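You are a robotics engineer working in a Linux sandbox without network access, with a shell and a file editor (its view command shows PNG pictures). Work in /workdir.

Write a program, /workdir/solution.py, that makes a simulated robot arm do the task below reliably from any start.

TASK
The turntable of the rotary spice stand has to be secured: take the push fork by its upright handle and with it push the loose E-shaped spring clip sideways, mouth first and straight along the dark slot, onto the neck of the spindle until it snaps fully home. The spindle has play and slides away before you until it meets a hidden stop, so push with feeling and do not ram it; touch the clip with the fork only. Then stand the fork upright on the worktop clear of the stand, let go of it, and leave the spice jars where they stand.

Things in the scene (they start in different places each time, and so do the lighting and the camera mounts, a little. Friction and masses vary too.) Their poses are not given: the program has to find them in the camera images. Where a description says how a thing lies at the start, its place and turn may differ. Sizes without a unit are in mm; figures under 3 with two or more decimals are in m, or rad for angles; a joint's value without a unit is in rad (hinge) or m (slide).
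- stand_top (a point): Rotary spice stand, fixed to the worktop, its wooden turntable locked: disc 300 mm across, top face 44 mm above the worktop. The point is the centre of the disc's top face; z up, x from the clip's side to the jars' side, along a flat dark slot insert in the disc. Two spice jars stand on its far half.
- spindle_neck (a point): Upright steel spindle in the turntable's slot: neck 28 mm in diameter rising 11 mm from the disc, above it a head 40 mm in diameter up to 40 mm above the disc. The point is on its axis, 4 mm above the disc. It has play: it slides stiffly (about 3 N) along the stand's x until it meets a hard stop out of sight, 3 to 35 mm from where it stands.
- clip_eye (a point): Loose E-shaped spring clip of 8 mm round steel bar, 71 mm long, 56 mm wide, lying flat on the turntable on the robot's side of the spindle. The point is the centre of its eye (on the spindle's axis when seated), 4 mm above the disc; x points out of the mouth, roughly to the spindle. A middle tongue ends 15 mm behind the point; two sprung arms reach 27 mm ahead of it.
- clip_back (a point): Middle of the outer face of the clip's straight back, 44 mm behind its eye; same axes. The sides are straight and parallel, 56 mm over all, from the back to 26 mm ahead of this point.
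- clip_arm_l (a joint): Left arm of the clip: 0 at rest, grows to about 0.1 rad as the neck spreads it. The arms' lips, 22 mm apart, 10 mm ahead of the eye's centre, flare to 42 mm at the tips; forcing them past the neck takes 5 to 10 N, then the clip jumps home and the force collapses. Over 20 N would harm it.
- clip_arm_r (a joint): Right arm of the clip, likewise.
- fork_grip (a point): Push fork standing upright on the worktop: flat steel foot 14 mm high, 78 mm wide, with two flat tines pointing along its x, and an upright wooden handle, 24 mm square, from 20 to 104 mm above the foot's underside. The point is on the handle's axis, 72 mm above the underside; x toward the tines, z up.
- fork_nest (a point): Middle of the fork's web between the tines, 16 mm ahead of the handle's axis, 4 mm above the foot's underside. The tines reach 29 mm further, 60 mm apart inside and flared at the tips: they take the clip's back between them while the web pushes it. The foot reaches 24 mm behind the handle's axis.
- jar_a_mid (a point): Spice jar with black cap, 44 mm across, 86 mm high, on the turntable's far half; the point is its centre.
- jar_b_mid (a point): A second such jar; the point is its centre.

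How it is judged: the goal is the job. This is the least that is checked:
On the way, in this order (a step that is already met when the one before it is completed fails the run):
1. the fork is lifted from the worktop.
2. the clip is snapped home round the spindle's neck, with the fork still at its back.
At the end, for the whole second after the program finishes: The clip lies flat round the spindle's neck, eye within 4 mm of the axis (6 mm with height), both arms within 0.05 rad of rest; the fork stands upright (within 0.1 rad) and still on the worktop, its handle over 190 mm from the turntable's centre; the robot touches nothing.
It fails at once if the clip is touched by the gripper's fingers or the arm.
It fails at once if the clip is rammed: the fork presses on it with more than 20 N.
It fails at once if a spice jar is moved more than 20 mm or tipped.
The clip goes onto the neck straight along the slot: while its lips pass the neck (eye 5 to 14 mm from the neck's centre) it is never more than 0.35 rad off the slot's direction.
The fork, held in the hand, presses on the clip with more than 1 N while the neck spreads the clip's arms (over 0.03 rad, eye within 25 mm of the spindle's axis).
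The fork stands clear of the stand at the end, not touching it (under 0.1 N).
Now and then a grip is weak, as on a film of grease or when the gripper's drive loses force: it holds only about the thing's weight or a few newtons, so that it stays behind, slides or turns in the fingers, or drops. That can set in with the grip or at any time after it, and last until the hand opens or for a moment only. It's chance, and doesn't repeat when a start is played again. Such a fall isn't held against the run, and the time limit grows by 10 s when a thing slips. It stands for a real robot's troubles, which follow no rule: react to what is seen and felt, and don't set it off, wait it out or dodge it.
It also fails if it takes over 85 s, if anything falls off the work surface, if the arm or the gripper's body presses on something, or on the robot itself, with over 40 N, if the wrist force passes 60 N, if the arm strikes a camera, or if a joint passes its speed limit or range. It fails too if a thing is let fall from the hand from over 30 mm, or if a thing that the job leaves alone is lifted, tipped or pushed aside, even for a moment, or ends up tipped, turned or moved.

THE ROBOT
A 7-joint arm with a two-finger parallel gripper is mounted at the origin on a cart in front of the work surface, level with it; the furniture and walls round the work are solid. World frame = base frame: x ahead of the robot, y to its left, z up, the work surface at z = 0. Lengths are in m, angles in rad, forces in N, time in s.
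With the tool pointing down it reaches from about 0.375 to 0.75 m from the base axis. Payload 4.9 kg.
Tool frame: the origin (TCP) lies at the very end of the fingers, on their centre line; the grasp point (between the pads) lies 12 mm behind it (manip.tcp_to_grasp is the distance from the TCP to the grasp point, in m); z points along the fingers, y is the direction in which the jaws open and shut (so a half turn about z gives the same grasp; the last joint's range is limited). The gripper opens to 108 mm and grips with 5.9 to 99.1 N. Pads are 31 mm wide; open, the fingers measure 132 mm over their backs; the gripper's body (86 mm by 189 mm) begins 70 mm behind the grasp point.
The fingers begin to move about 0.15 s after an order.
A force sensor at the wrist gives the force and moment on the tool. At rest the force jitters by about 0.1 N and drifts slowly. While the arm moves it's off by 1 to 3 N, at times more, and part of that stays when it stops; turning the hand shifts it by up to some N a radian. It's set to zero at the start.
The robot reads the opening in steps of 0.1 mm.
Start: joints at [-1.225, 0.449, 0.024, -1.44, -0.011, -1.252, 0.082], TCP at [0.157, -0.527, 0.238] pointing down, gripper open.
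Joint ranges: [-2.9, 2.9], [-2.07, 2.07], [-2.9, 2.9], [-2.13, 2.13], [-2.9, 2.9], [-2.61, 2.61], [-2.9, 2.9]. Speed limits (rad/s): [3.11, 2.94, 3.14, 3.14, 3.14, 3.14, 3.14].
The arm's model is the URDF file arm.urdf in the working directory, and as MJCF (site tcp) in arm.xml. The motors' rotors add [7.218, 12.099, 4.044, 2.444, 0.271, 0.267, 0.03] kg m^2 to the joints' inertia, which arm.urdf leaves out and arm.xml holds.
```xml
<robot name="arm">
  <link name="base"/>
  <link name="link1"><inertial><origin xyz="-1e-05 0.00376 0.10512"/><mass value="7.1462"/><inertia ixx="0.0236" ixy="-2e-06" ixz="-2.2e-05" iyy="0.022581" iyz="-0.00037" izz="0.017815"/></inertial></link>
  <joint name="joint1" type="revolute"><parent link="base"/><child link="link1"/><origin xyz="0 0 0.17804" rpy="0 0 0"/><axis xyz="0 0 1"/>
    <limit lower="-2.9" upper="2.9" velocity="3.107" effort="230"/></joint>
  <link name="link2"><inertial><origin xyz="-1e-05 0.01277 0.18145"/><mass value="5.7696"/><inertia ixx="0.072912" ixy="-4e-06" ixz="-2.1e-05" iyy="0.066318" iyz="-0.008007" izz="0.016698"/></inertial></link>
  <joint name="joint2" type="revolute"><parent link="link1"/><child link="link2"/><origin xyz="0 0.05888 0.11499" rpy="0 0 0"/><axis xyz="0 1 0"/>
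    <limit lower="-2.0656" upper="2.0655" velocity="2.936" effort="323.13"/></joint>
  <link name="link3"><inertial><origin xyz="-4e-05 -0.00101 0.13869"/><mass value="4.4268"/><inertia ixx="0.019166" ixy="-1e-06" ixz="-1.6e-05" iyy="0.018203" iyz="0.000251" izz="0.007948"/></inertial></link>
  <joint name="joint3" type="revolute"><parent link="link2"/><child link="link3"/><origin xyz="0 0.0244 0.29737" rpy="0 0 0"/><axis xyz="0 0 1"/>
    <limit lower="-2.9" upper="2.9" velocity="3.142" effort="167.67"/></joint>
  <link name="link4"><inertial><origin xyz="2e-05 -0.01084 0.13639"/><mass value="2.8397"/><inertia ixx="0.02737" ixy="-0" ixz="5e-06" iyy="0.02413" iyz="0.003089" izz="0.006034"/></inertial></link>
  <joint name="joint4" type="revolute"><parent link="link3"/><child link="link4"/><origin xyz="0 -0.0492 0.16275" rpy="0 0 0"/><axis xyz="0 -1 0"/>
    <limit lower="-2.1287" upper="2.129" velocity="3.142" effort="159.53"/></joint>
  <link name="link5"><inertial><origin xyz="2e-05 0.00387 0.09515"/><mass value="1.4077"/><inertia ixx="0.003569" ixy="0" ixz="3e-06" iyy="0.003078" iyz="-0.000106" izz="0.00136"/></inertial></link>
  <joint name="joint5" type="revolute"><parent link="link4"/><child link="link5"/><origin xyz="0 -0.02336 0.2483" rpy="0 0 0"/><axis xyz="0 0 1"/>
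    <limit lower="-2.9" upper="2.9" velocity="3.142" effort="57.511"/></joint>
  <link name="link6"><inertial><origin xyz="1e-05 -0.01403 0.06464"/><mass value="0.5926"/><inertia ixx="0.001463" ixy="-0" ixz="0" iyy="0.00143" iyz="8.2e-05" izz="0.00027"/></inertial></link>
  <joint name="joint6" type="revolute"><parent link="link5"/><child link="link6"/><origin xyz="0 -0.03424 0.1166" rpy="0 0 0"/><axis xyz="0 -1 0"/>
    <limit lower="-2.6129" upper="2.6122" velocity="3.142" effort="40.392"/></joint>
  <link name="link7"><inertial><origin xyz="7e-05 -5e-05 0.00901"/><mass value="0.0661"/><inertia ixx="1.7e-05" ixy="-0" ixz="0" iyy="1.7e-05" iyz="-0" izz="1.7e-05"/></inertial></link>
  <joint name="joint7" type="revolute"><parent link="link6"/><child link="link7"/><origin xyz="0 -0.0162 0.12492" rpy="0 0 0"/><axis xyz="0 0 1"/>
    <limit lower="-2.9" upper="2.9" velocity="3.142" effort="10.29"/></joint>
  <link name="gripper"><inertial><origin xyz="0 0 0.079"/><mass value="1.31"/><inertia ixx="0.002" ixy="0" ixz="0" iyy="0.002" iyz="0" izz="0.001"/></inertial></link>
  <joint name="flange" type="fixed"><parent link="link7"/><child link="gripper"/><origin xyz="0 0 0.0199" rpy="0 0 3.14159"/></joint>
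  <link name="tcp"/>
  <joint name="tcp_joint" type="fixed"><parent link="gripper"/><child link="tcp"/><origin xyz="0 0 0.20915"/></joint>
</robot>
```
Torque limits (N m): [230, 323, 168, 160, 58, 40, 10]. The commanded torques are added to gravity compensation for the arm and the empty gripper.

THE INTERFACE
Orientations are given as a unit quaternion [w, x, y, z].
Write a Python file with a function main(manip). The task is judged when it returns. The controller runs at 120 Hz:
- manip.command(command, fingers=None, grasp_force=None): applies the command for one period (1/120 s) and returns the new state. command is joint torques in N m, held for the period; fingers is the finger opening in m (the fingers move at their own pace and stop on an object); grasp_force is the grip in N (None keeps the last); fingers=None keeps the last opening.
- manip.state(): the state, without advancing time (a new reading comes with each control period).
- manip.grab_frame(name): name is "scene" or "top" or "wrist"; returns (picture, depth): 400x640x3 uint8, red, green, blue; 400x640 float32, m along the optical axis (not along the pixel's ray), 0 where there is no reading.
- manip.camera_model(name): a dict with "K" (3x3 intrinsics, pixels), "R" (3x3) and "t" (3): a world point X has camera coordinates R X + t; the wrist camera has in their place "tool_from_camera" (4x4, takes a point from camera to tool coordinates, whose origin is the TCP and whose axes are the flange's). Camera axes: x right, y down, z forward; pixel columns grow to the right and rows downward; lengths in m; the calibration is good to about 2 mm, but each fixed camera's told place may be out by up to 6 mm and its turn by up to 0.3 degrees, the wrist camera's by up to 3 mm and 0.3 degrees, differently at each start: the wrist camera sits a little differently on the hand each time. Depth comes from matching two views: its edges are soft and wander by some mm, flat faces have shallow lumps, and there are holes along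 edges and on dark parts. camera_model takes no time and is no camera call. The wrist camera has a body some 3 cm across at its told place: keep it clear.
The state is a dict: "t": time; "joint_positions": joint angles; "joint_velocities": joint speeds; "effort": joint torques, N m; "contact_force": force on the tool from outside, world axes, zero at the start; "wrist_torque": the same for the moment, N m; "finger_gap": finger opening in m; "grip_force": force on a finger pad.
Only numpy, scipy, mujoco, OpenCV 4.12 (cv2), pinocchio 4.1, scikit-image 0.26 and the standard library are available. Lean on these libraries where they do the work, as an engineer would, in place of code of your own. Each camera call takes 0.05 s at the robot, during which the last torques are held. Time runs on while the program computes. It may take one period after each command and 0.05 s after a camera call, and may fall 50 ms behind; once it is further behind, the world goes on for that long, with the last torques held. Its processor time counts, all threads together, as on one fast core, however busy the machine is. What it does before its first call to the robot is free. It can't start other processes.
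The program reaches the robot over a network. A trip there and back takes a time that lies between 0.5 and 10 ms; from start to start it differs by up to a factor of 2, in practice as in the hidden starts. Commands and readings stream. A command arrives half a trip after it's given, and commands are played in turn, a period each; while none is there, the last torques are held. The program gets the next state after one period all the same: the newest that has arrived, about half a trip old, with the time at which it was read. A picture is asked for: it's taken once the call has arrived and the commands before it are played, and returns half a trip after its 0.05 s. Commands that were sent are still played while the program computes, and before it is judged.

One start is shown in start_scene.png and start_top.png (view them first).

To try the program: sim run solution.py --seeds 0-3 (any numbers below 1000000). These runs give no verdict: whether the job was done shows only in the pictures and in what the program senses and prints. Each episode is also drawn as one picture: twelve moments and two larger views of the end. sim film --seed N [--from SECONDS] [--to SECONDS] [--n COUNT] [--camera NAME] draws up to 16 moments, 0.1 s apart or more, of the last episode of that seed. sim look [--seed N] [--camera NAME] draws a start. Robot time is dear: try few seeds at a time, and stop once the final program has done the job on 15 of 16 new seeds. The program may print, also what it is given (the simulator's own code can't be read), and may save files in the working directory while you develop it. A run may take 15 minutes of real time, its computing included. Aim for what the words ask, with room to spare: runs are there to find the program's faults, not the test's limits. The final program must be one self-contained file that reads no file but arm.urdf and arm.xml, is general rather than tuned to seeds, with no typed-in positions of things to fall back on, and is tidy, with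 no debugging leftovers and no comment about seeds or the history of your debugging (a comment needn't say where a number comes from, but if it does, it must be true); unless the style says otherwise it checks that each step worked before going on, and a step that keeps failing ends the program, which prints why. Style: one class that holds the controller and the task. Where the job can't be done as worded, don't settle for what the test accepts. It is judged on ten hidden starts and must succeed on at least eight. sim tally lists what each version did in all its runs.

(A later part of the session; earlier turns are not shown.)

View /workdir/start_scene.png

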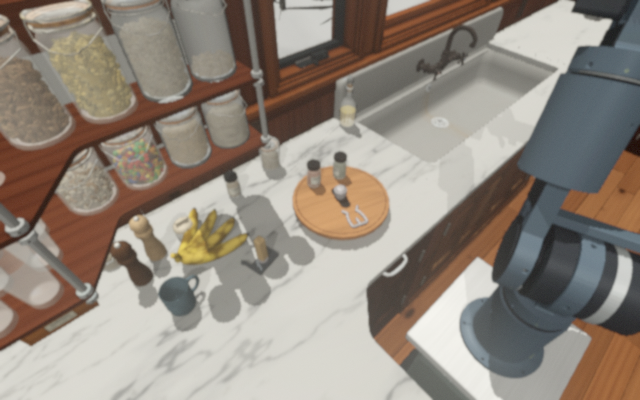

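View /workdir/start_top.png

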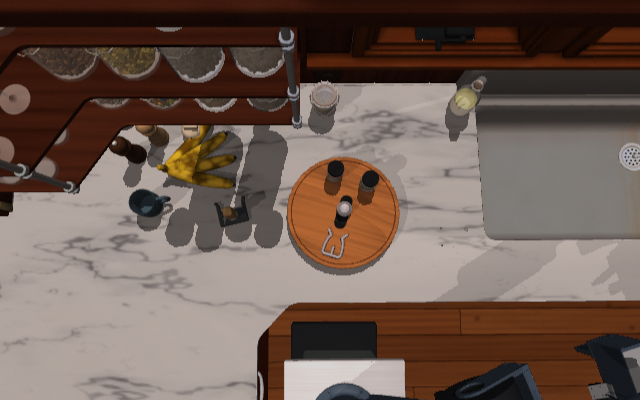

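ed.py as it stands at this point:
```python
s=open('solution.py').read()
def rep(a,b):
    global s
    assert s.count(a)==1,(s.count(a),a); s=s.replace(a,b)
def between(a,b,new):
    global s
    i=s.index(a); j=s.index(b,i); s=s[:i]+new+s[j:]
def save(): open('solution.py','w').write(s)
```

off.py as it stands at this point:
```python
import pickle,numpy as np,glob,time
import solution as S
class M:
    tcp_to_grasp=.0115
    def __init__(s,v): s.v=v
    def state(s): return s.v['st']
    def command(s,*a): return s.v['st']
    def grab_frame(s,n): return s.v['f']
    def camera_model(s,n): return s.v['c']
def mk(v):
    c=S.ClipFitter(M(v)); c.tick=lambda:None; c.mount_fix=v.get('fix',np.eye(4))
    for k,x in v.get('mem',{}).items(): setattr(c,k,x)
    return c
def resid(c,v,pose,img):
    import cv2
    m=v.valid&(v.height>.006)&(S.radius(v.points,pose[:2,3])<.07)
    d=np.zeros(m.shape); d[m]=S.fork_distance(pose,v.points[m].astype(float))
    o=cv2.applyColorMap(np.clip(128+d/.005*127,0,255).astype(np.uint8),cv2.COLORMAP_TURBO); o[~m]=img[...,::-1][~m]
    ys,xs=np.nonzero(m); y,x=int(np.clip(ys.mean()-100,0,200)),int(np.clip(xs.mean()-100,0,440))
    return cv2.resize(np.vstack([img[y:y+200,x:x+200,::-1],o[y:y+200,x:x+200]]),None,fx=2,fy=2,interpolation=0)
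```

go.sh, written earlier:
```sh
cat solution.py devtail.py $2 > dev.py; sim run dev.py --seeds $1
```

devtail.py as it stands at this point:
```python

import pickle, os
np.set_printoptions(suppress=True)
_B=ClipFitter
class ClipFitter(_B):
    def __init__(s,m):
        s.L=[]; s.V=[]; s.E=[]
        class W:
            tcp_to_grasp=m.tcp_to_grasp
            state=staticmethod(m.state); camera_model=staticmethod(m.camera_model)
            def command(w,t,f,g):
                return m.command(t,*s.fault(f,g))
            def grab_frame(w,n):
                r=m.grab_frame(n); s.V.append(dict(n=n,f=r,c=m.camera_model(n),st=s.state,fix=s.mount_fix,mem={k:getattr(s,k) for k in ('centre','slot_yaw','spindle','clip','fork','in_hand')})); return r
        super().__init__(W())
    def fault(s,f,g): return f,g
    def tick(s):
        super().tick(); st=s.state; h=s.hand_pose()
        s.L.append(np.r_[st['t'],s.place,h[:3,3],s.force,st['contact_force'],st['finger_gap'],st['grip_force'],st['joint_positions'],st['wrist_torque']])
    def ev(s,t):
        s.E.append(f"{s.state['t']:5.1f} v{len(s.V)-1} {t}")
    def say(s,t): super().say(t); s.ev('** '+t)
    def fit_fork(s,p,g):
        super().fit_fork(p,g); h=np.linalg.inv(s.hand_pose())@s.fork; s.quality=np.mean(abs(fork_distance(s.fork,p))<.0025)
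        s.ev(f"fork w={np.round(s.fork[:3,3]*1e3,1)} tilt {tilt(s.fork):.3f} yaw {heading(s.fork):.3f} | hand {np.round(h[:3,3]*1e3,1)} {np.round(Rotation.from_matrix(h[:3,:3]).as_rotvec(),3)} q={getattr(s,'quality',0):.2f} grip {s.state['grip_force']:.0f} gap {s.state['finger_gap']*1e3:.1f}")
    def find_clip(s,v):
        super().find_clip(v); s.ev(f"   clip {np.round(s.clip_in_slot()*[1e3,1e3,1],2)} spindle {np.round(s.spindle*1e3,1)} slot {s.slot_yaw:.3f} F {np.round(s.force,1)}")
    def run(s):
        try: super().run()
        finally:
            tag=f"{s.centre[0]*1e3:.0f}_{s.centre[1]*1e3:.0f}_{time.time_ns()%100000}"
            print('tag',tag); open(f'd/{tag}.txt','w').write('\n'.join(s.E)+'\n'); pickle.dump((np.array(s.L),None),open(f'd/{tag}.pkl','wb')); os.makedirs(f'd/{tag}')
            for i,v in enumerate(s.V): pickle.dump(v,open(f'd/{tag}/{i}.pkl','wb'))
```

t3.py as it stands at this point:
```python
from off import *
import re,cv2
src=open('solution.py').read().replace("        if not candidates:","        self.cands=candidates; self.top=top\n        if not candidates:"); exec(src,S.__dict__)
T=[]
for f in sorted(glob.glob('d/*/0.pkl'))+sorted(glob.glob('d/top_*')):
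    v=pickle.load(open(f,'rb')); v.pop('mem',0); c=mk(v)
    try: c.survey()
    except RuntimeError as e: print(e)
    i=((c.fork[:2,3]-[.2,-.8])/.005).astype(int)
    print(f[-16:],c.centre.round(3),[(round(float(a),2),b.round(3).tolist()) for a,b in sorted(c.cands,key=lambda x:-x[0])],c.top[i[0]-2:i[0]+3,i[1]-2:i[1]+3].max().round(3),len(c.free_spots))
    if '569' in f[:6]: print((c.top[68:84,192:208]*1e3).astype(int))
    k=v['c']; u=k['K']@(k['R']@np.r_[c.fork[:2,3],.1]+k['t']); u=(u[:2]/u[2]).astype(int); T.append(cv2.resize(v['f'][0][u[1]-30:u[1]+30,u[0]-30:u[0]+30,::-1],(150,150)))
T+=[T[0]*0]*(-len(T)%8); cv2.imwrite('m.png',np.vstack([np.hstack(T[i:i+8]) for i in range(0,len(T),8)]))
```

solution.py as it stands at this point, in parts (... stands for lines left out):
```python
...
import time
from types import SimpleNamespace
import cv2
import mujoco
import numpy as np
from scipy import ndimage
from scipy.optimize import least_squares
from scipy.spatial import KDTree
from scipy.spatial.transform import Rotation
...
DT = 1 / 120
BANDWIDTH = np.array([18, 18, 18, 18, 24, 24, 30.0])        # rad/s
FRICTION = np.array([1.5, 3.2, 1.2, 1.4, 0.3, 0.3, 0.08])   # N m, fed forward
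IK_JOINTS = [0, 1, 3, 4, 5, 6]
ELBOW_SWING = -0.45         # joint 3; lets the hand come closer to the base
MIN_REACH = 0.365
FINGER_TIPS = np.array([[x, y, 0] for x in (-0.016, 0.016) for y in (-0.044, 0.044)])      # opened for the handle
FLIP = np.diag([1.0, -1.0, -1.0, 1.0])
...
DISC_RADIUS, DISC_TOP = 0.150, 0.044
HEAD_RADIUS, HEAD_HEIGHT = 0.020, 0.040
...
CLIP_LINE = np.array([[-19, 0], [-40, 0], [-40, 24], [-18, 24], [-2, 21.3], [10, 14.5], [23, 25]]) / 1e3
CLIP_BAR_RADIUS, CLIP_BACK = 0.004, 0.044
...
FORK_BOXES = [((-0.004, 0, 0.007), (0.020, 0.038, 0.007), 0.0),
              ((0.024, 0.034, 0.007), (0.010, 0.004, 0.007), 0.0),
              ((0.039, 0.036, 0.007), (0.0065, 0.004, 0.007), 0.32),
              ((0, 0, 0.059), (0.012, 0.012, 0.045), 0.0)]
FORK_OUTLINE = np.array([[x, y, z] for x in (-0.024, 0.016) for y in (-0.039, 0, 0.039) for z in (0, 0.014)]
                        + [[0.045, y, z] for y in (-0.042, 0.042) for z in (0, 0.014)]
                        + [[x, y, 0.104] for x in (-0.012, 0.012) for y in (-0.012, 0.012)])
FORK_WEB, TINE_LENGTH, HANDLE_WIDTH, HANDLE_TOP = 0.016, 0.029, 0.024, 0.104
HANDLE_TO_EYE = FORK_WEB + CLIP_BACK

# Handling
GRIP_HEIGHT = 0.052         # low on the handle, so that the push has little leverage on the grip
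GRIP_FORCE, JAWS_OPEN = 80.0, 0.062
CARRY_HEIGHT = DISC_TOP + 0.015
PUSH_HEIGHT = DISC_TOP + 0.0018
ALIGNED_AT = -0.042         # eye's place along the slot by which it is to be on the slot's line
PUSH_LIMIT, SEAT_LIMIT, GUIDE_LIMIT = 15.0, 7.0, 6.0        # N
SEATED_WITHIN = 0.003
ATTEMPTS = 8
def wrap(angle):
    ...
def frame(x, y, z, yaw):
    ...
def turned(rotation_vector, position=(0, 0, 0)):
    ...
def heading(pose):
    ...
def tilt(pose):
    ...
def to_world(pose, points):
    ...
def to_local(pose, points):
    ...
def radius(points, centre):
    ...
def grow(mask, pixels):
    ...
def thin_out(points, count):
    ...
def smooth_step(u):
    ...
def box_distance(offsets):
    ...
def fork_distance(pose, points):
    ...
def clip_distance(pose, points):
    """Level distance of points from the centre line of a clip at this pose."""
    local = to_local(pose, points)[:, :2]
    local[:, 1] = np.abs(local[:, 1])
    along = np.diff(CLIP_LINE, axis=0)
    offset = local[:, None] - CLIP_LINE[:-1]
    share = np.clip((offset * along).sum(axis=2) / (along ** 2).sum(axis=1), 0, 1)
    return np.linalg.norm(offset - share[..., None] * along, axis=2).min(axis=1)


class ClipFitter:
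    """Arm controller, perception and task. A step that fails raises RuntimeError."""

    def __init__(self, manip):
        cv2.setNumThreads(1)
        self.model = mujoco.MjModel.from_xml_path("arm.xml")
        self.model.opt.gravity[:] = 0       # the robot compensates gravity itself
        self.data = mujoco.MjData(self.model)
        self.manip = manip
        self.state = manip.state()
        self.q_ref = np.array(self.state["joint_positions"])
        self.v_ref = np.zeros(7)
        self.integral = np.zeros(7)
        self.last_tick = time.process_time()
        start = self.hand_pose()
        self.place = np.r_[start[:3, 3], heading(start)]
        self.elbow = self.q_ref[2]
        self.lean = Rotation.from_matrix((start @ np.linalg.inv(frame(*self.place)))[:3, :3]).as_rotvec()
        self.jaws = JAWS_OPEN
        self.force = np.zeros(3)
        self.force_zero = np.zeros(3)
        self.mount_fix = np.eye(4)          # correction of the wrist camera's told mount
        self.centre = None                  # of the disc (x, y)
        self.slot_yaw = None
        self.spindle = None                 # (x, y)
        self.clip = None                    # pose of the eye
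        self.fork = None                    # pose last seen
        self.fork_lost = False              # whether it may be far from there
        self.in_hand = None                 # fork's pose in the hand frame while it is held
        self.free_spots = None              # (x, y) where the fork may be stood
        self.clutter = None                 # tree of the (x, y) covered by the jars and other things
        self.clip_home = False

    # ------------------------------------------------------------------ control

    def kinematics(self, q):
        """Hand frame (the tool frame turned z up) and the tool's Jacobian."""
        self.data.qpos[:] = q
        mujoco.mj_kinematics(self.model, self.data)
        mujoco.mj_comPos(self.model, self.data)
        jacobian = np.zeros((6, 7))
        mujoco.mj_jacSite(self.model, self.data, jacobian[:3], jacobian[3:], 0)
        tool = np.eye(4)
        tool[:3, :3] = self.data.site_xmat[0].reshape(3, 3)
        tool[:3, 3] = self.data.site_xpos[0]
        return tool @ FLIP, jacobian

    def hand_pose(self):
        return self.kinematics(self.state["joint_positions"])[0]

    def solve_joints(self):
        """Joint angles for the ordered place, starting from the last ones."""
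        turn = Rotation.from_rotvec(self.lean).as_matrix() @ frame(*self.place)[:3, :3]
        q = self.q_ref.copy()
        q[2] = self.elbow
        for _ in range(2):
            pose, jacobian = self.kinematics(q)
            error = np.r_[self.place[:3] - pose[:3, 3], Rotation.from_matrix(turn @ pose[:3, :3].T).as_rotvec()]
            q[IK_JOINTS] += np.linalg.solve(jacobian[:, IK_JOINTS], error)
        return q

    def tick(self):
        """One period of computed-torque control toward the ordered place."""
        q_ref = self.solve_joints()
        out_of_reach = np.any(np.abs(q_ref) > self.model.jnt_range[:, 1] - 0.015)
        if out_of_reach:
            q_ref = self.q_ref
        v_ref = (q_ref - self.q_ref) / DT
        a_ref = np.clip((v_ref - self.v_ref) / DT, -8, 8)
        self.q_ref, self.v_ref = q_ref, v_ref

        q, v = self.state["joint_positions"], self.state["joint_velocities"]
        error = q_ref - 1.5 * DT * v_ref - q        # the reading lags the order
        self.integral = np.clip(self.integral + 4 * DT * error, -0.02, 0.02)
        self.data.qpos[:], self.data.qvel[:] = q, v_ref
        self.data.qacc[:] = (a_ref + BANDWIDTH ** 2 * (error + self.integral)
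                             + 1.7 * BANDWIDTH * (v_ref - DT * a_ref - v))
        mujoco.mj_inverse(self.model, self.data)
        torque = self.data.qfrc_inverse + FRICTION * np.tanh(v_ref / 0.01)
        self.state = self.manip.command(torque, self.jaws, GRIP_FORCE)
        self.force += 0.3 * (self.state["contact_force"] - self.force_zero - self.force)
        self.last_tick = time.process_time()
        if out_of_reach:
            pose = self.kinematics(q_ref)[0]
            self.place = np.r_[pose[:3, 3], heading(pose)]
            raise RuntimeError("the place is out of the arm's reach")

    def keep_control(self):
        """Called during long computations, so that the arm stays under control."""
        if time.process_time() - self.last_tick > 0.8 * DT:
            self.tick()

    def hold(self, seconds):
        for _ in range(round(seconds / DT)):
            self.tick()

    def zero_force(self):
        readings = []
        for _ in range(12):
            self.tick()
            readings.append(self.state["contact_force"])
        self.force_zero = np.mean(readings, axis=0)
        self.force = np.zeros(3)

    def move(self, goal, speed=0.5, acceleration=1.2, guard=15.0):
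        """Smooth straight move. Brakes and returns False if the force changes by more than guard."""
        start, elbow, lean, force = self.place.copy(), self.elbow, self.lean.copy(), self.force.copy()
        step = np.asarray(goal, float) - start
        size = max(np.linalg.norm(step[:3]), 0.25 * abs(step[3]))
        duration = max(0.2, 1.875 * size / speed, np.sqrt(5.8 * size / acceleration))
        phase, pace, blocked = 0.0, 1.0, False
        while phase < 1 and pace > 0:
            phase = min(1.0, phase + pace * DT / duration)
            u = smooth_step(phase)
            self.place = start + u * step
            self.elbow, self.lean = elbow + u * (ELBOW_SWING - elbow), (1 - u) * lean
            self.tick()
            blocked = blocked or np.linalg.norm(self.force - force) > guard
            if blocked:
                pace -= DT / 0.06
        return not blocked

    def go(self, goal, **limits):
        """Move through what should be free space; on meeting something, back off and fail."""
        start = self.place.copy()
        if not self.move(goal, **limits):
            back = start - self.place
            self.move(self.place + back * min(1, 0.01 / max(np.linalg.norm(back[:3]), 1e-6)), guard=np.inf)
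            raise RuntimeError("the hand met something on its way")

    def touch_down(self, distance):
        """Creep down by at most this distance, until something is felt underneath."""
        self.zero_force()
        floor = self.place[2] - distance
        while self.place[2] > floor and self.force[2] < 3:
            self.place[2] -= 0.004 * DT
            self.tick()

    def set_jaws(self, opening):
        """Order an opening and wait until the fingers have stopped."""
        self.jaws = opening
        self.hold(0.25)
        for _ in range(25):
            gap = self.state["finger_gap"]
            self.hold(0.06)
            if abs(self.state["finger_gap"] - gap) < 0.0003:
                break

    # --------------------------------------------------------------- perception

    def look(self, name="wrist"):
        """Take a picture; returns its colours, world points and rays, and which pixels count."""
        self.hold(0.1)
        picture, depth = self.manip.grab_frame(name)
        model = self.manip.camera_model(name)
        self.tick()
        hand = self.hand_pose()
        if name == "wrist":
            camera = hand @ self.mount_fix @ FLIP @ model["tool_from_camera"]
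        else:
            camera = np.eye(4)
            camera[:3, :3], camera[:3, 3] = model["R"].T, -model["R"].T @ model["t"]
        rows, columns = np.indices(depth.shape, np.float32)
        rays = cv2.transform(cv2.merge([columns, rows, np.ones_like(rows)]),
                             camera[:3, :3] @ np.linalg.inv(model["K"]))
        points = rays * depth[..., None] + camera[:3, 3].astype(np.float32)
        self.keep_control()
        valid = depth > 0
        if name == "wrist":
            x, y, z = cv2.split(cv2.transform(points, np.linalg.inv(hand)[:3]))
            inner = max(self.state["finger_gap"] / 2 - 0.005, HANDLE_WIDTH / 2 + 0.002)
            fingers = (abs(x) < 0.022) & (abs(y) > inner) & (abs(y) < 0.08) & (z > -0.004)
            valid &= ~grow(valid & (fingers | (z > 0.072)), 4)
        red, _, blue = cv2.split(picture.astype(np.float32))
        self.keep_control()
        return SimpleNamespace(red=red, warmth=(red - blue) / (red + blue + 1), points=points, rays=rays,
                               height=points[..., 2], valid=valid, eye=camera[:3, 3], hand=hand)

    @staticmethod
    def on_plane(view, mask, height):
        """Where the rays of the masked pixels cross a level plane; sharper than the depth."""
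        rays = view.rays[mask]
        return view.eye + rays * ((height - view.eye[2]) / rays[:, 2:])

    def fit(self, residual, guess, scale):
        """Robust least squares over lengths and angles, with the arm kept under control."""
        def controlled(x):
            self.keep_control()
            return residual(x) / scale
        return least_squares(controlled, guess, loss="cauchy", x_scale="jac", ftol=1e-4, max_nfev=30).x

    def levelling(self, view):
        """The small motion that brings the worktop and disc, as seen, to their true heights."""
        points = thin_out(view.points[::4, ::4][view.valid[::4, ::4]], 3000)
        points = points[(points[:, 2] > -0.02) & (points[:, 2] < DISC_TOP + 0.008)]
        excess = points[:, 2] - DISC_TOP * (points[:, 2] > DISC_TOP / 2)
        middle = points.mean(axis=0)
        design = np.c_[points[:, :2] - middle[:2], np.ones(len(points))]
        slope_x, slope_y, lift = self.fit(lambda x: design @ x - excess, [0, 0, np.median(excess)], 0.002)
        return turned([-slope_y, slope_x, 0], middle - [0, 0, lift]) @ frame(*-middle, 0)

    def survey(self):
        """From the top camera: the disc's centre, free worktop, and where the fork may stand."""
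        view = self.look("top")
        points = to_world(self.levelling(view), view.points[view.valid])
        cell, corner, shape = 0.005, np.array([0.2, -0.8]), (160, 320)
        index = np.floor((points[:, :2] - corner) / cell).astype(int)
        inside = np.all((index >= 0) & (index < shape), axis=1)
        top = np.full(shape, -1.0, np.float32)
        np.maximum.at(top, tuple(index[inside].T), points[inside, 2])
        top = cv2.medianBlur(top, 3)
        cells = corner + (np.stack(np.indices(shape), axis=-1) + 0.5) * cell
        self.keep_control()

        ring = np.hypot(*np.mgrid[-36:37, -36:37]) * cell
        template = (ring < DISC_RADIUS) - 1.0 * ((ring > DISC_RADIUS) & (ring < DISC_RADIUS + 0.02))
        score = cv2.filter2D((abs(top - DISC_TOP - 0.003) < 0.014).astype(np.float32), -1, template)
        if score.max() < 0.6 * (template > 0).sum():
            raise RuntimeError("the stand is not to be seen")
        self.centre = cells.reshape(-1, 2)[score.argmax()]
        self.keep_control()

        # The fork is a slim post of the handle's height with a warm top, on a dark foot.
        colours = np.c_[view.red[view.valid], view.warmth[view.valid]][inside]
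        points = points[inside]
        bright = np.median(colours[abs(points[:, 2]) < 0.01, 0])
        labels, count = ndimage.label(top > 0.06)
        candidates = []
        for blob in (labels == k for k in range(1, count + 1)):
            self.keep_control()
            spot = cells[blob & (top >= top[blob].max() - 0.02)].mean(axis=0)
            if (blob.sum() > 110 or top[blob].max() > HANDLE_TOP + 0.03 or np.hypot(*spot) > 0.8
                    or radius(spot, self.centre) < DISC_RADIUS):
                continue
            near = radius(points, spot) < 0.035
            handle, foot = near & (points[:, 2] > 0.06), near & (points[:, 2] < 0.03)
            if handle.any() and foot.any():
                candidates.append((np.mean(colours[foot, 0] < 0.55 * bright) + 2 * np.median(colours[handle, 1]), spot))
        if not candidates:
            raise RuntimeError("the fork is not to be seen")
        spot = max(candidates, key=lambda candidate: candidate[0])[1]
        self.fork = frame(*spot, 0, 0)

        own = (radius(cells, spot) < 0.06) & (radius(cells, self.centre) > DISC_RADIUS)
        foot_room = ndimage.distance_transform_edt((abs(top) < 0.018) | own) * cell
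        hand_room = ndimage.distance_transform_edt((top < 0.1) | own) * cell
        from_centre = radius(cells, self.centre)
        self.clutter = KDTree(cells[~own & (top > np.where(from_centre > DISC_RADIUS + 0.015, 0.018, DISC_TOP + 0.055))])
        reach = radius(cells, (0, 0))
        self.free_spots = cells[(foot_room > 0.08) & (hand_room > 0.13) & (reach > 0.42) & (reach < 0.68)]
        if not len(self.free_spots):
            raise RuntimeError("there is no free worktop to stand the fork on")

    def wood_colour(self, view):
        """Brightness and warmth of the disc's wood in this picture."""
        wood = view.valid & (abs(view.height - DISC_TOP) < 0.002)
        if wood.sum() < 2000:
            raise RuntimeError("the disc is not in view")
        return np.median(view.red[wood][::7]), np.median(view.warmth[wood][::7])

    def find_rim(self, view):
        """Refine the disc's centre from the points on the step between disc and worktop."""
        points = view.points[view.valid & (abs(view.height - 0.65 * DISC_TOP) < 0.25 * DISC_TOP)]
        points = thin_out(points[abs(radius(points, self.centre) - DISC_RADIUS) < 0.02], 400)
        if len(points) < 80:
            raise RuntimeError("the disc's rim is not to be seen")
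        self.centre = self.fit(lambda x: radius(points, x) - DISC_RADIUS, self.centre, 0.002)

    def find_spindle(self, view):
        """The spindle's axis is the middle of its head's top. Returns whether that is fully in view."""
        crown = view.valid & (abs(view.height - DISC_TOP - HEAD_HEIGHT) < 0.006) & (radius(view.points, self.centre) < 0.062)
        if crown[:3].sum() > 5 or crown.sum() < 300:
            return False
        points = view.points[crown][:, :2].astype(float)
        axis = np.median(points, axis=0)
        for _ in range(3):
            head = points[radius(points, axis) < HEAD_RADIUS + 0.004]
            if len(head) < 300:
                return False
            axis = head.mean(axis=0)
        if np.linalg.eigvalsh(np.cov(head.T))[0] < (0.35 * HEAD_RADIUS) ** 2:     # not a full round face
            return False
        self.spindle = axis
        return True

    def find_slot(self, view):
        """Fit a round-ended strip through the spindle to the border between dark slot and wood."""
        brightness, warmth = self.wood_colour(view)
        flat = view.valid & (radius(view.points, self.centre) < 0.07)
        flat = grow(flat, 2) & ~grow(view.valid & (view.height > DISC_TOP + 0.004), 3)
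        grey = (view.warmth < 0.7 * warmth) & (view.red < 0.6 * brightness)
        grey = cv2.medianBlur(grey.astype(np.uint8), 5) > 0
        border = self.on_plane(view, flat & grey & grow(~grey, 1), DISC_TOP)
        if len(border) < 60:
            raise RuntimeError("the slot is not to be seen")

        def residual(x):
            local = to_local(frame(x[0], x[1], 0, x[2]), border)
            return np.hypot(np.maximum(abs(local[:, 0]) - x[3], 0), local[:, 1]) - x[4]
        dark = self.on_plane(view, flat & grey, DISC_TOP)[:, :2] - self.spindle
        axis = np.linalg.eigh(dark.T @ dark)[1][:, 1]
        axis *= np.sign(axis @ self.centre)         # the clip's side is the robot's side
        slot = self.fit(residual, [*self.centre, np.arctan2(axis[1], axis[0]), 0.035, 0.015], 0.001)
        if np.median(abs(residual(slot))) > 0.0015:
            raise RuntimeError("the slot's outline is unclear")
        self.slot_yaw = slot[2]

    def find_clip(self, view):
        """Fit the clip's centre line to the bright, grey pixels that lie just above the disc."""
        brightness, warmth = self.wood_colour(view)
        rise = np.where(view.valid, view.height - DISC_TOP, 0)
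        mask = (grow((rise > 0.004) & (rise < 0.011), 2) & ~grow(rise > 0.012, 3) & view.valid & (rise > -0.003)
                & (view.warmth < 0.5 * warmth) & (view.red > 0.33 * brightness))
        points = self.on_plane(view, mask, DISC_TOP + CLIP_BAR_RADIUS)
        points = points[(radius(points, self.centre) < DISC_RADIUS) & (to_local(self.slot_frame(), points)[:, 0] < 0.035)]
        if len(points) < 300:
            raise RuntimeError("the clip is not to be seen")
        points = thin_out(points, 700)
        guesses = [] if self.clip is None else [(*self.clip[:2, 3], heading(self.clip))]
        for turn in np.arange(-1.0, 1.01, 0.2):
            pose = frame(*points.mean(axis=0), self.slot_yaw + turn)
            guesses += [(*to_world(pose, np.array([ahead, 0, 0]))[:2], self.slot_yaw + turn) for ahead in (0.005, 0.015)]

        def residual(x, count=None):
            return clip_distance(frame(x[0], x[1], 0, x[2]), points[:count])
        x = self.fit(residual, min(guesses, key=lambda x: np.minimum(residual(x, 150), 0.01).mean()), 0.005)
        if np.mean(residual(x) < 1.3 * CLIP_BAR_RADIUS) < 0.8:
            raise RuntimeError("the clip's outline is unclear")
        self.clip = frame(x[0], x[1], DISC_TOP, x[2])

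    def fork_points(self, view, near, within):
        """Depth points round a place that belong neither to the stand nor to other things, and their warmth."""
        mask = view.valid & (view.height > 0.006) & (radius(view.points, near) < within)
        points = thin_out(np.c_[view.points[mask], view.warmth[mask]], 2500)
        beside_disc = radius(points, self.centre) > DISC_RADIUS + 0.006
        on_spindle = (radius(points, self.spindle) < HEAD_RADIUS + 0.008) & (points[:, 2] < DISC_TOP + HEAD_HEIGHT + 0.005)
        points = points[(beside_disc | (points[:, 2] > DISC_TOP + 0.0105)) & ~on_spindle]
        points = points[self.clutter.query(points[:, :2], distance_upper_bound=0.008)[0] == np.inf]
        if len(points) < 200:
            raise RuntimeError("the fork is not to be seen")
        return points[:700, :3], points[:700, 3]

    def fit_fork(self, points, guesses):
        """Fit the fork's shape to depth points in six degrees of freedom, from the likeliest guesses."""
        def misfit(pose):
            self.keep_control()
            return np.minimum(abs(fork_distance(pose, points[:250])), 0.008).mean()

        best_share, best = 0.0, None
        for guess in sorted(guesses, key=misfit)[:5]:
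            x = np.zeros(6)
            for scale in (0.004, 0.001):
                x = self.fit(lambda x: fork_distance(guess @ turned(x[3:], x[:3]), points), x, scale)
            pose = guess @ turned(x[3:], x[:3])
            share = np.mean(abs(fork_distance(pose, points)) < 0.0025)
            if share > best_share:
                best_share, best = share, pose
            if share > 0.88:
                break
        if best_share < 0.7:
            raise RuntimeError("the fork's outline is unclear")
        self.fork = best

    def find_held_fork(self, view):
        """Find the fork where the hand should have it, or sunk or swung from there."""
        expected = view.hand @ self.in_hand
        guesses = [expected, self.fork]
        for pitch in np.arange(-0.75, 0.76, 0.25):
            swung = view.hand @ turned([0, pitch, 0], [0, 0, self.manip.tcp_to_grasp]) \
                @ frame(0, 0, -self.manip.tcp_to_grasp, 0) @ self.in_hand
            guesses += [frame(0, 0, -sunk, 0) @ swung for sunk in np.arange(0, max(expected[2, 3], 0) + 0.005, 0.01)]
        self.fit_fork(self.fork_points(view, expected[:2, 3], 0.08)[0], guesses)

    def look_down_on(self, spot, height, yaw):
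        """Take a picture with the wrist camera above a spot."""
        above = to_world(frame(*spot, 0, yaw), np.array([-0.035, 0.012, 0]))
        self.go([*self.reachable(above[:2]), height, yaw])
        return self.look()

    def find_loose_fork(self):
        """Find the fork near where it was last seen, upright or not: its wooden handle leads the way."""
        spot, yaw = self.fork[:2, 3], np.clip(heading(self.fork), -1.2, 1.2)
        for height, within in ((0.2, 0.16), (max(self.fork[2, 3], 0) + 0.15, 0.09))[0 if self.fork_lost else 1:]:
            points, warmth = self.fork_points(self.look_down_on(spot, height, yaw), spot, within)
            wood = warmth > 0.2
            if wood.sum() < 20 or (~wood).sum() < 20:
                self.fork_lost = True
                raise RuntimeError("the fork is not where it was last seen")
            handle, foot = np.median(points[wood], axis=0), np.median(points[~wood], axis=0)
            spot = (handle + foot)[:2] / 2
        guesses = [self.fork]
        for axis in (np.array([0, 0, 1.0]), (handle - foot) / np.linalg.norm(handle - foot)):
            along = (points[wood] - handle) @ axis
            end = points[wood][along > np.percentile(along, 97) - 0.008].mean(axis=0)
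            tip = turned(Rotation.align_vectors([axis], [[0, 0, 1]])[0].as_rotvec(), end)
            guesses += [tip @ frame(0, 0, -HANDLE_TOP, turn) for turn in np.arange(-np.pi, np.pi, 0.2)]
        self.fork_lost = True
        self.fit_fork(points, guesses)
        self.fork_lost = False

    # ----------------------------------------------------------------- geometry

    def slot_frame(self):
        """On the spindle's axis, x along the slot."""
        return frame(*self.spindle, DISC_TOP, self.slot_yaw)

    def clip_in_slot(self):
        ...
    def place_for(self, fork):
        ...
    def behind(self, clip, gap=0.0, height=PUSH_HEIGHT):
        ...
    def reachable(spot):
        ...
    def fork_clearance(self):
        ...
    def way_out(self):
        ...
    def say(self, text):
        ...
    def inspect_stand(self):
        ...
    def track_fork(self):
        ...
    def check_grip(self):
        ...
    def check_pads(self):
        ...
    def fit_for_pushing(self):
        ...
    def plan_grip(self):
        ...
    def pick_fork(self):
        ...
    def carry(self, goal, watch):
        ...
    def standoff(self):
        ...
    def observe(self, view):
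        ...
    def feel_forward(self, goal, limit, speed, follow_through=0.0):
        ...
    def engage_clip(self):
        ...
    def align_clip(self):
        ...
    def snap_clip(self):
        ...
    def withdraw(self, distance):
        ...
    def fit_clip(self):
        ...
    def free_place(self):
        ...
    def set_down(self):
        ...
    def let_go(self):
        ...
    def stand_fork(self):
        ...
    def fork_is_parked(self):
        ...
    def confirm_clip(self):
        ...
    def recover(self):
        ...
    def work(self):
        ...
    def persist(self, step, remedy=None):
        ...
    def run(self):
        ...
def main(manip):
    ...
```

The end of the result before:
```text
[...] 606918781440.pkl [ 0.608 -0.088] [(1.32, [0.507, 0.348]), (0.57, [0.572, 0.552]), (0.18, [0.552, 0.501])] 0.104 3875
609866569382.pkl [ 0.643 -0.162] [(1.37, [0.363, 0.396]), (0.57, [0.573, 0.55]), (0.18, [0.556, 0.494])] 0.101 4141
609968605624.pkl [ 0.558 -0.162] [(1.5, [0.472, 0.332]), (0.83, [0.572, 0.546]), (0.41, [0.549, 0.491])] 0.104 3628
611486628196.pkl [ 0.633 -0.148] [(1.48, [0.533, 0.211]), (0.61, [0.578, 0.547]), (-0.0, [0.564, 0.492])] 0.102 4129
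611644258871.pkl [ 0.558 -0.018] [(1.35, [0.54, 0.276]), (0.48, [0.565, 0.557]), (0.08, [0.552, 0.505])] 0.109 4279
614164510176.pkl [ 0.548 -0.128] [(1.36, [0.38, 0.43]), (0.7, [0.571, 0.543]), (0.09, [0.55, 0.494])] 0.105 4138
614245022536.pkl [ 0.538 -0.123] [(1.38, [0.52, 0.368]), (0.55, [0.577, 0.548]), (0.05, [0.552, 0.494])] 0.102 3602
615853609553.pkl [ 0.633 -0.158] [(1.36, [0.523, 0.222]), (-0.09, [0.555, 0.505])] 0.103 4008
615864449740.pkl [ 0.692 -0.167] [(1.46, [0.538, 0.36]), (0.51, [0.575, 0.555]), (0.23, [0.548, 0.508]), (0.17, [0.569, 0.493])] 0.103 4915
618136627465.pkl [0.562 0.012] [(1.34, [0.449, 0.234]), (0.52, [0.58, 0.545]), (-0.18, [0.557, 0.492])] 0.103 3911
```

```bash
cd /workdir; python - <<'E'
from ed import *
rep('''        inside = np.all((index >= 0) & (index < shape), axis=1)
''','''        inside = np.all((index >= 0) & (index < shape), axis=1) & (points[:, 2] < 0.6)     # not what hangs overhead
''')
rep('''            if (blob.sum() > 110 or top[blob].max() > HANDLE_TOP + 0.03 or np.hypot(*spot) > 0.8
''','''            if (blob.sum() > 110 or abs(top[blob].max() - HANDLE_TOP) > 0.022 or np.hypot(*spot) > 0.8
''')
rep('''            if handle.any() and foot.any():
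''','''            if handle.any() and foot.any() and np.median(colours[handle, 1]) > WOOD_WARMTH:
''')
rep("wood = warmth > 0.2","wood = warmth > WOOD_WARMTH")
rep("HANDLE_TO_EYE = FORK_WEB + CLIP_BACK\n","HANDLE_TO_EYE = FORK_WEB + CLIP_BACK\nWOOD_WARMTH = 0.16          # least (red - blue) / (red + blue) of the handle\n")
between('''        mask = view.valid & (view.height > 0.006) & (radius''','''        points = points[self.clutter''','''        support = np.where(radius(view.points, self.centre) > DISC_RADIUS + 0.006, 0.006, DISC_TOP + 0.0105)
        mask = view.valid & (view.height > support) & (radius(view.points, near) < within)
        points = np.c_[view.points[mask], view.warmth[mask]]
        on_spindle = (radius(points, self.spindle) < HEAD_RADIUS + 0.008) & (points[:, 2] < DISC_TOP + HEAD_HEIGHT + 0.005)
        points = thin_out(points[~on_spindle], 2500)
''')
save()
E
sed -i "s/if '569' in f\[:6\]:.*//" t3.py; sed -i 's/self.cands=candidates; self.top=top/self.cands=candidates; self.top=top; self.w=np.median(colours[(radius(points,max(candidates,key=lambda c:c[0])[1])<.035)\&(points[:,2]>.06),1])/; s/len(c.free_spots))/len(c.free_spots),c.w)/' t3.py; python t3.py
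cat > t4.py <<'E'
from off import *
import sys
for tag in sys.argv[1:]:
    n=len(glob.glob(f'd/{tag}/*.pkl')); v=pickle.load(open(f'd/{tag}/0.pkl','rb')); v.pop('mem'); c0=mk(v); c0.survey(); out=[]
    for i in range(3,n):
        v=pickle.load(open(f'd/{tag}/{i}.pkl','rb')); c=mk(v); c.clutter=c0.clutter; view=c.look()
        p,w=c.fork_points(view,c.fork[:2,3] if c.in_hand is None else view.hand[:2,3],.08)
        if c.in_hand is None: out.append(f"L{len(p)} wood{np.percentile(w[p[:,2]>.06+c.fork[2,3]*0],[10,50]).round(2)} foot{np.percentile(w[p[:,2]<.018],[50,90]).round(2) if (p[:,2]<.018).any() else ''}")
        else:
            c.find_held_fork(view); out.append(f"{len(p)}:{np.mean(abs(S.fork_distance(c.fork,p))<.0025):.2f}")
    print(tag,*out)
E
python t4.py 609_-135_11074 537_-107_15251
```

```text
-107_15251/0.pkl [ 0.542 -0.108] [(1.19, [0.522, 0.207])] 0.102 4945 0.275
_-71_16412/0.pkl [ 0.568 -0.068] [(1.34, [0.585, 0.207])] 0.102 4938 0.3272059
-112_58609/0.pkl [ 0.578 -0.118] [(1.4, [0.515, 0.282])] 0.1 5085 0.3538961
2_-49_7994/0.pkl [ 0.598 -0.047] [(1.37, [0.42, 0.223])] 0.103 5185 0.3778626
-135_11074/0.pkl [ 0.608 -0.133] [(1.3, [0.43, 0.32])] 0.104 5392 0.29553264
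596828480134.pkl [ 0.663 -0.128] [(1.45, [0.629, 0.204])] 0.106 6132 0.37209302
596976048514.pkl [ 0.558 -0.198] [(1.51, [0.414, 0.212])] 0.103 5536 0.39360237
597408189488.pkl [ 0.602 -0.103] [(1.22, [0.415, 0.419])] 0.107 5246 0.29225352
597487861226.pkl [0.542 0.027] [(1.38, [0.428, 0.348])] 0.1 4975 0.38818565
601039886899.pkl [ 0.582 -0.083] [(1.42, [0.481, 0.267])] 0.104 5012 0.4048583
601060774760.pkl [ 0.532 -0.113] [(1.41, [0.4, 0.3])] 0.105 4988 0.39393654
601611990162.pkl [ 0.582 -0.138] [(1.47, [0.475, 0.263])] 0.103 5245 0.39467785
601770056117.pkl [ 0.628 -0.098] [(1.26, [0.502, 0.334])] 0.101 5550 0.3599913
605052442618.pkl [ 0.628 -0.123] [(1.29, [0.522, 0.364])] 0.106 5608 0.3317757
605524120881.pkl [ 0.598 -0.208] [(1.32, [0.434, 0.426])] 0.104 5719 0.36031955
606793217622.pkl [ 0.638 -0.118] [(1.48, [0.37, 0.41])] 0.101 5723 0.42436975
606918781440.pkl [ 0.608 -0.088] [(1.32, [0.507, 0.348])] 0.104 5153 0.3626939
609866569382.pkl [ 0.643 -0.162] [(1.37, [0.363, 0.396])] 0.101 5980 0.36614174
609968605624.pkl [ 0.558 -0.162] [(1.5, [0.472, 0.332])] 0.104 5246 0.33236995
611486628196.pkl [ 0.633 -0.148] [(1.48, [0.533, 0.211])] 0.102 5816 0.3974359
611644258871.pkl [ 0.558 -0.018] [(1.35, [0.54, 0.276])] 0.109 4898 0.36501902
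614164510176.pkl [ 0.548 -0.128] [(1.36, [0.38, 0.43])] 0.105 4984 0.3602344
614245022536.pkl [ 0.538 -0.123] [(1.38, [0.52, 0.368])] 0.102 4956 0.406639
615853609553.pkl [ 0.633 -0.158] [(1.36, [0.523, 0.222])] 0.103 5839 0.3465929
615864449740.pkl [ 0.692 -0.167] [(1.46, [0.538, 0.36])] 0.103 6852 0.3918919
618136627465.pkl [0.562 0.012] [(1.34, [0.449, 0.234])] 0.103 5045 0.37174723
609_-135_11074 L700 wood[0.21 0.24] foot[-0.01  0.02] 700:1.00 700:0.95 700:0.91 700:0.86 700:0.88 700:0.86 L700 wood[0.2  0.25] foot[-0.02  0.01] 700:0.99 700:0.99 700:0.99 L700 wood[0.2  0.24] foot[-0.02  0.01] 700:1.00 700:0.97 700:0.91 700:0.91 700:0.91 700:0.90 700:0.96 700:0.95 700:0.98 700:0.99 700:0.98 700:1.00 700:1.00 700:0.99 700:1.00 700:0.99 700:0.98 700:0.98 700:0.98 700:0.98 700:0.98
Traceback (most recent call last):
  File "/workdir/t4.py", line 7, in <module>
    p,w=c.fork_points(view,c.fork[:2,3] if c.in_hand is None else view.hand[:2,3],.08)
        ~~~~~~~~~~~~~^^^^^^^^^^^^^^^^^^^^^^^^^^^^^^^^^^^^^^^^^^^^^^^^^^^^^^^^^^^^^^^^^
  File "/workdir/solution.py", line 470, in fork_points
    raise RuntimeError("the fork is not to be seen")
RuntimeError: the fork is not to be seen
```

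```bash
cd /workdir; python - <<'E'
from ed import *
between('    def find_loose_fork','    # ----------------------------------------------------------------- geometry','''    def find_loose_fork(self):
        """Find the fork, upright or not, near where it was last seen; if it is lost, search more widely first."""
        spot, yaw = self.fork[:2, 3], np.clip(heading(self.fork), -1.2, 1.2)
        lost, self.fork_lost = self.fork_lost, True
        if lost:
            spot = np.median(self.fork_points(self.look_down_on(spot, 0.22, yaw), spot, 0.16)[0][:, :2], axis=0)
        points, warmth = self.fork_points(self.look_down_on(spot, max(self.fork[2, 3], 0) + 0.15, yaw), spot, 0.09)

        axes = [np.array([0, 0, 1.0])]
        wood = warmth > WOOD_WARMTH
        if 20 < wood.sum() < len(wood) - 20:        # a leaning handle points from the steel to the wood
            axis = np.median(points[wood], axis=0) - np.median(points[~wood], axis=0)
            axes.append(axis / np.linalg.norm(axis))
        guesses = [self.fork]
        for axis in axes:
            end = points[points @ axis > np.percentile(points @ axis, 98) - 0.008].mean(axis=0)
            top = turned(Rotation.align_vectors([axis], [[0, 0, 1]])[0].as_rotvec(), end)
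            guesses += [top @ frame(0, 0, -HANDLE_TOP, turn) for turn in np.arange(-np.pi, np.pi, 0.2)]
        self.fit_fork(points, guesses)
        self.fork_lost = False

''')
save()
E
cat > inj5.py <<'E'

_C=ClipFitter
class ClipFitter(_C):
    """dev only: rehearse a loss of grip force over the rim"""
    stage=0
    def fault(s,f,g):
        if s.stage==0 and s.in_hand is not None and radius(s.place,s.centre)<.19 and s.fork[2,3]>.05 and s.place[2]+s.in_hand[2,3]<.047: s.stage=1; s.ev('INJECT')
        if s.stage==1 and f>.03: s.stage=2
        return f,(5.9 if s.stage==1 else g)
E
sh go.sh 5 inj3.py; sh go.sh 13 inj5.py;  for f in $(ls -t d/*.txt | head -2); do echo $f; grep -B2 -A22 INJECT $f; done
```

```text
seed 5: ran (44.28 s)
  peaks (forces smoothed over 0.04 s; joint_speed as a share of its limit): {'wrist_N': 19.62, 'joint_speed': 0.49}
  printed:
    [ 19.8 s] trying again: the fork has slipped by 13 mm and 0.00 rad
    [ 32.7 s] the clip has snapped home
    [ 42.7 s] done: the clip's eye is 1.0 mm from the spindle's axis, the fork stands 232 mm from the stand's centre
    tag 569_-70_67269
seed 5 drawn, picture: /workdir/pics/film_37_5.png
1 run
seed 13: ran (45.03 s)
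  peaks (forces smoothed over 0.04 s; joint_speed as a share of its limit): {'wrist_N': 8.94, 'joint_speed': 0.43}
  printed:
    [ 13.1 s] trying again: the grip is weak: 6 N on the pads
    [ 34.1 s] the clip has snapped home
    [ 43.4 s] done: the clip's eye is 0.4 mm from the spindle's axis, the fork stands 223 mm from the stand's centre
    tag 653_-131_75282
seed 13 drawn, picture: /workdir/pics/film_38_13.png
1 run
d/653_-131_75282.txt
 12.3 v11 fork w=[ 481.2 -122.3   59.4] tilt 0.010 yaw -0.000 | hand [  0.7  -2.1 -40.6] [-0.01  -0.003 -0.012] q=0.94 grip 66 gap 23.8
 12.3 v11    clip [-89.19 -13.72   0.29] spindle [ 662.1 -133.2] slot -0.282 F [ 1.1 -1.  -2.8]
 12.8 v11 INJECT
 13.1 v12 fork w=[ 481.4 -122.9   45.5] tilt 0.013 yaw 0.009 | hand [  0.7  -2.1 -41.1] [-0.012 -0.003 -0.005] q=0.96 grip 6 gap 23.9
 13.1 v12 ** trying again: the grip is weak: 6 N on the pads
 13.5 v13 fork w=[ 481.5 -122.8   45.6] tilt 0.010 yaw 0.007 | hand [  0.8  -2.2 -41. ] [-0.009 -0.003 -0.007] q=0.94 grip 6 gap 23.9
 14.4 v14 fork w=[ 477.3 -122.5   57.3] tilt 0.006 yaw 0.006 | hand [  0.6  -2.1 -41. ] [-0.006 -0.    -0.008] q=0.94 grip 6 gap 23.9
 15.1 v15 fork w=[ 432.  -132.3   59.4] tilt 0.010 yaw 0.012 | hand [  0.5  -2.1 -41. ] [-0.01   0.    -0.002] q=0.90 grip 6 gap 23.9
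 15.9 v16 fork w=[ 432.4 -132.2   12.5] tilt 0.008 yaw 0.001 | hand [  0.6  -1.8 -40.9] [-0.008  0.001 -0.014] q=0.96 grip 6 gap 23.9
 16.7 v17 fork w=[ 432.6 -132.3    2.5] tilt 0.009 yaw 0.004 | hand [  0.7  -2.  -40.9] [-0.009 -0.001 -0.01 ] q=0.99 grip 6 gap 23.9
 17.6 v18 fork w=[ 432.5 -132.6   -0.2] tilt 0.010 yaw 0.021 | hand [  0.8  -2.2 -40.9] [-0.009 -0.004  0.007] q=1.00 grip 6 gap 23.9
 19.6 v19 fork w=[ 432.5 -132.6   -0.1] tilt 0.002 yaw 0.002 | hand [  34.9  -11.9 -150.2] [-0.001 -0.001 -0.019] q=0.97 grip 0 gap 62.1
 21.8 v20 fork w=[ 432.1 -134.7   -0. ] tilt 0.004 yaw -0.004 | hand [ -0.5  -2.1 -40.5] [-0.004  0.    -0.007] q=0.99 grip 80 gap 23.6
 22.7 v21 fork w=[ 431.8 -134.3   13.5] tilt 0.010 yaw -0.003 | hand [ -0.3  -1.8 -40.7] [-0.009 -0.003 -0.005] q=0.97 grip 80 gap 23.6
 23.5 v22 fork w=[ 432.1 -134.7   58.9] tilt 0.014 yaw -0.006 | hand [ -0.3  -2.2 -40.8] [-0.014 -0.002 -0.008] q=0.92 grip 80 gap 23.6
 24.2 v23 fork w=[ 481.9 -122.6   59.2] tilt 0.008 yaw 0.011 | hand [ -0.4  -1.9 -40.6] [-0.007 -0.001 -0.007] q=0.93 grip 80 gap 23.6
 24.2 v23    clip [-89.13 -13.9    0.28] spindle [ 662.1 -133.2] slot -0.282 F [-0.7 -0.1 -0.8]
 24.9 v24 fork w=[ 481.9 -121.9   45.7] tilt 0.005 yaw -0.010 | hand [ -0.3  -2.5 -40.7] [-0.005 -0.002 -0.015] q=0.92 grip 80 gap 23.6
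 25.0 v24    clip [-89.11 -13.77   0.3 ] spindle [ 662.1 -133.2] slot -0.282 F [-0.4  0.1 -0.6]
 26.2 v25 fork w=[ 511.  -122.2   45.6] tilt 0.008 yaw 0.013 | hand [ -0.2  -1.8 -40.6] [-0.007 -0.003 -0.01 ] q=0.97 grip 80 gap 23.6
 26.2 v25    clip [-89.04 -13.79   0.28] spindle [ 662.1 -133.2] slot -0.282 F [ 0.  -0.1  0.2]
 27.2 v26 fork w=[ 525.1 -117.4   45.6] tilt 0.004 yaw -0.077 | hand [ -0.6  -2.  -40.6] [-0.004  0.001 -0.015] q=0.98 grip 80 gap 23.6
 27.2 v26    clip [-76.74 -10.22   0.22] spindle [ 662.1 -133.2] slot -0.282 F [0.1 0.1 0.6]
 28.0 v27 fork w=[ 538.1 -112.8   45.7] tilt 0.010 yaw -0.164 | hand [ -0.3  -1.5 -40.6] [-0.01  -0.001 -0.03 ] q=0.98 grip 80 gap 23.6
 28.0 v27    clip [-64.65  -7.26   0.15] spindle [ 662.1 -133.2] slot -0.282 F [-0.1  0.   0.6]
d/569_-70_67269.txt
 18.8 v18 fork w=[481.8 -57.2  45.6] tilt 0.005 yaw -0.155 | hand [ -0.3  -0.9 -40.7] [-0.002  0.001 -0.013] q=0.98 grip 80 gap 23.6
 18.8 v18    clip [-19.77  -0.36   0.  ] spindle [560.8 -69.5] slot -0.156 F [-1.8  0.3 -0.2]
 18.8 v18 INJECT
 19.8 v19 fork w=[507.3 -61.3  43.7] tilt 0.004 yaw -0.156 | hand [ 12.6  -1.4 -42.9] [-0.003 -0.004 -0.014] q=0.93 grip 80 gap 23.5
 19.8 v19 ** trying again: the fork has slipped by 13 mm and 0.00 rad
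 20.2 v20 fork w=[507.2 -61.2  43.6] tilt 0.003 yaw -0.124 | hand [ 12.4  -1.2 -43. ] [-0.002  0.     0.018] q=0.94 grip 80 gap 23.5
 20.8 v21 fork w=[506.2 -61.1  43.8] tilt 0.003 yaw -0.167 | hand [ 12.4  -1.1 -42.9] [-0.     0.002 -0.024] q=0.96 grip 80 gap 23.5
 22.7 v22 fork w=[481.5 -57.6  43.8] tilt 0.004 yaw -0.154 | hand [   9.9  -12.8 -150.1] [-0.002  0.004  0.013] q=0.96 grip 0 gap 62.1
 24.8 v23 fork w=[481.6 -58.3  43.8] tilt 0.002 yaw -0.178 | hand [ -0.   -0.7 -40.6] [-0.002  0.    -0.025] q=0.98 grip 80 gap 23.6
 26.0 v24 fork w=[477.1 -58.1  57.7] tilt 0.004 yaw -0.166 | hand [ -0.4  -1.2 -40.5] [-0.002  0.004 -0.012] q=0.97 grip 80 gap 23.6
 26.6 v25 fork w=[450.8 -53.2  59.2] tilt 0.002 yaw -0.137 | hand [ -0.2  -1.3 -40.6] [-0.001  0.001 -0.007] q=0.96 grip 80 gap 23.6
 26.6 v25    clip [-19.79  -0.03   0.01] spindle [561.9 -70. ] slot -0.156 F [ -1.   -0.3 -12.8]
 27.3 v26 fork w=[452.3 -53.8  45.9] tilt 0.004 yaw -0.145 | hand [ -0.1  -1.  -40.6] [-0.003  0.001 -0.02 ] q=0.99 grip 80 gap 23.6
 27.3 v26    clip [-19.89  -0.02   0.01] spindle [562.1 -70. ] slot -0.156 F [ -1.   -0.4 -13. ]
 28.6 v27 fork w=[481.  -58.4  45.9] tilt 0.004 yaw -0.140 | hand [ -0.1  -1.3 -40.5] [-0.003  0.001 -0.017] q=0.98 grip 80 gap 23.6
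 28.6 v27    clip [-20.56  -0.06   0.  ] spindle [562.7 -69.7] slot -0.156 F [-0.6  0.2  0.4]
 29.5 v28 fork w=[492.8 -58.9  45.6] tilt 0.004 yaw -0.150 | hand [  0.   -1.  -40.7] [-0.004 -0.    -0.019] q=0.98 grip 80 gap 23.6
 29.5 v28    clip [-19.33  -0.6    0.01] spindle [571.1 -71.1] slot -0.156 F [-3.6  0.4  0. ]
 30.4 v29 fork w=[505.  -61.1  45.7] tilt 0.005 yaw -0.138 | hand [  0.   -1.2 -40.7] [-0.005 -0.001 -0.007] q=0.99 grip 80 gap 23.6
 30.5 v29    clip [-19.25  -0.65   0.  ] spindle [583.2 -73. ] slot -0.156 F [-3.4  1.  -0.2]
 32.7 v30 fork w=[525.3 -64.1  45.6] tilt 0.003 yaw -0.142 | hand [ -0.2  -1.1 -40.7] [-0.002  0.003 -0.011] q=0.98 grip 80 gap 23.6
 32.7 v30    clip [0.88 0.49 0.02] spindle [583.4 -72.9] slot -0.156 F [-7.2  1.  -0.4]
 32.7 v30 ** the clip has snapped home
 33.5 v31 fork w=[494.1 -59.2  45.8] tilt 0.005 yaw -0.161 | hand [  0.   -0.6 -40.6] [-0.006 -0.    -0.028] q=0.99 grip 80 gap 23.6
 34.3 v32 fork w=[492.8 -60.   57.6] tilt 0.003 yaw -0.148 | hand [ -0.1  -1.2 -40.6] [-0.003 -0.    -0.018] q=0.96 grip 80 gap 23.6
```

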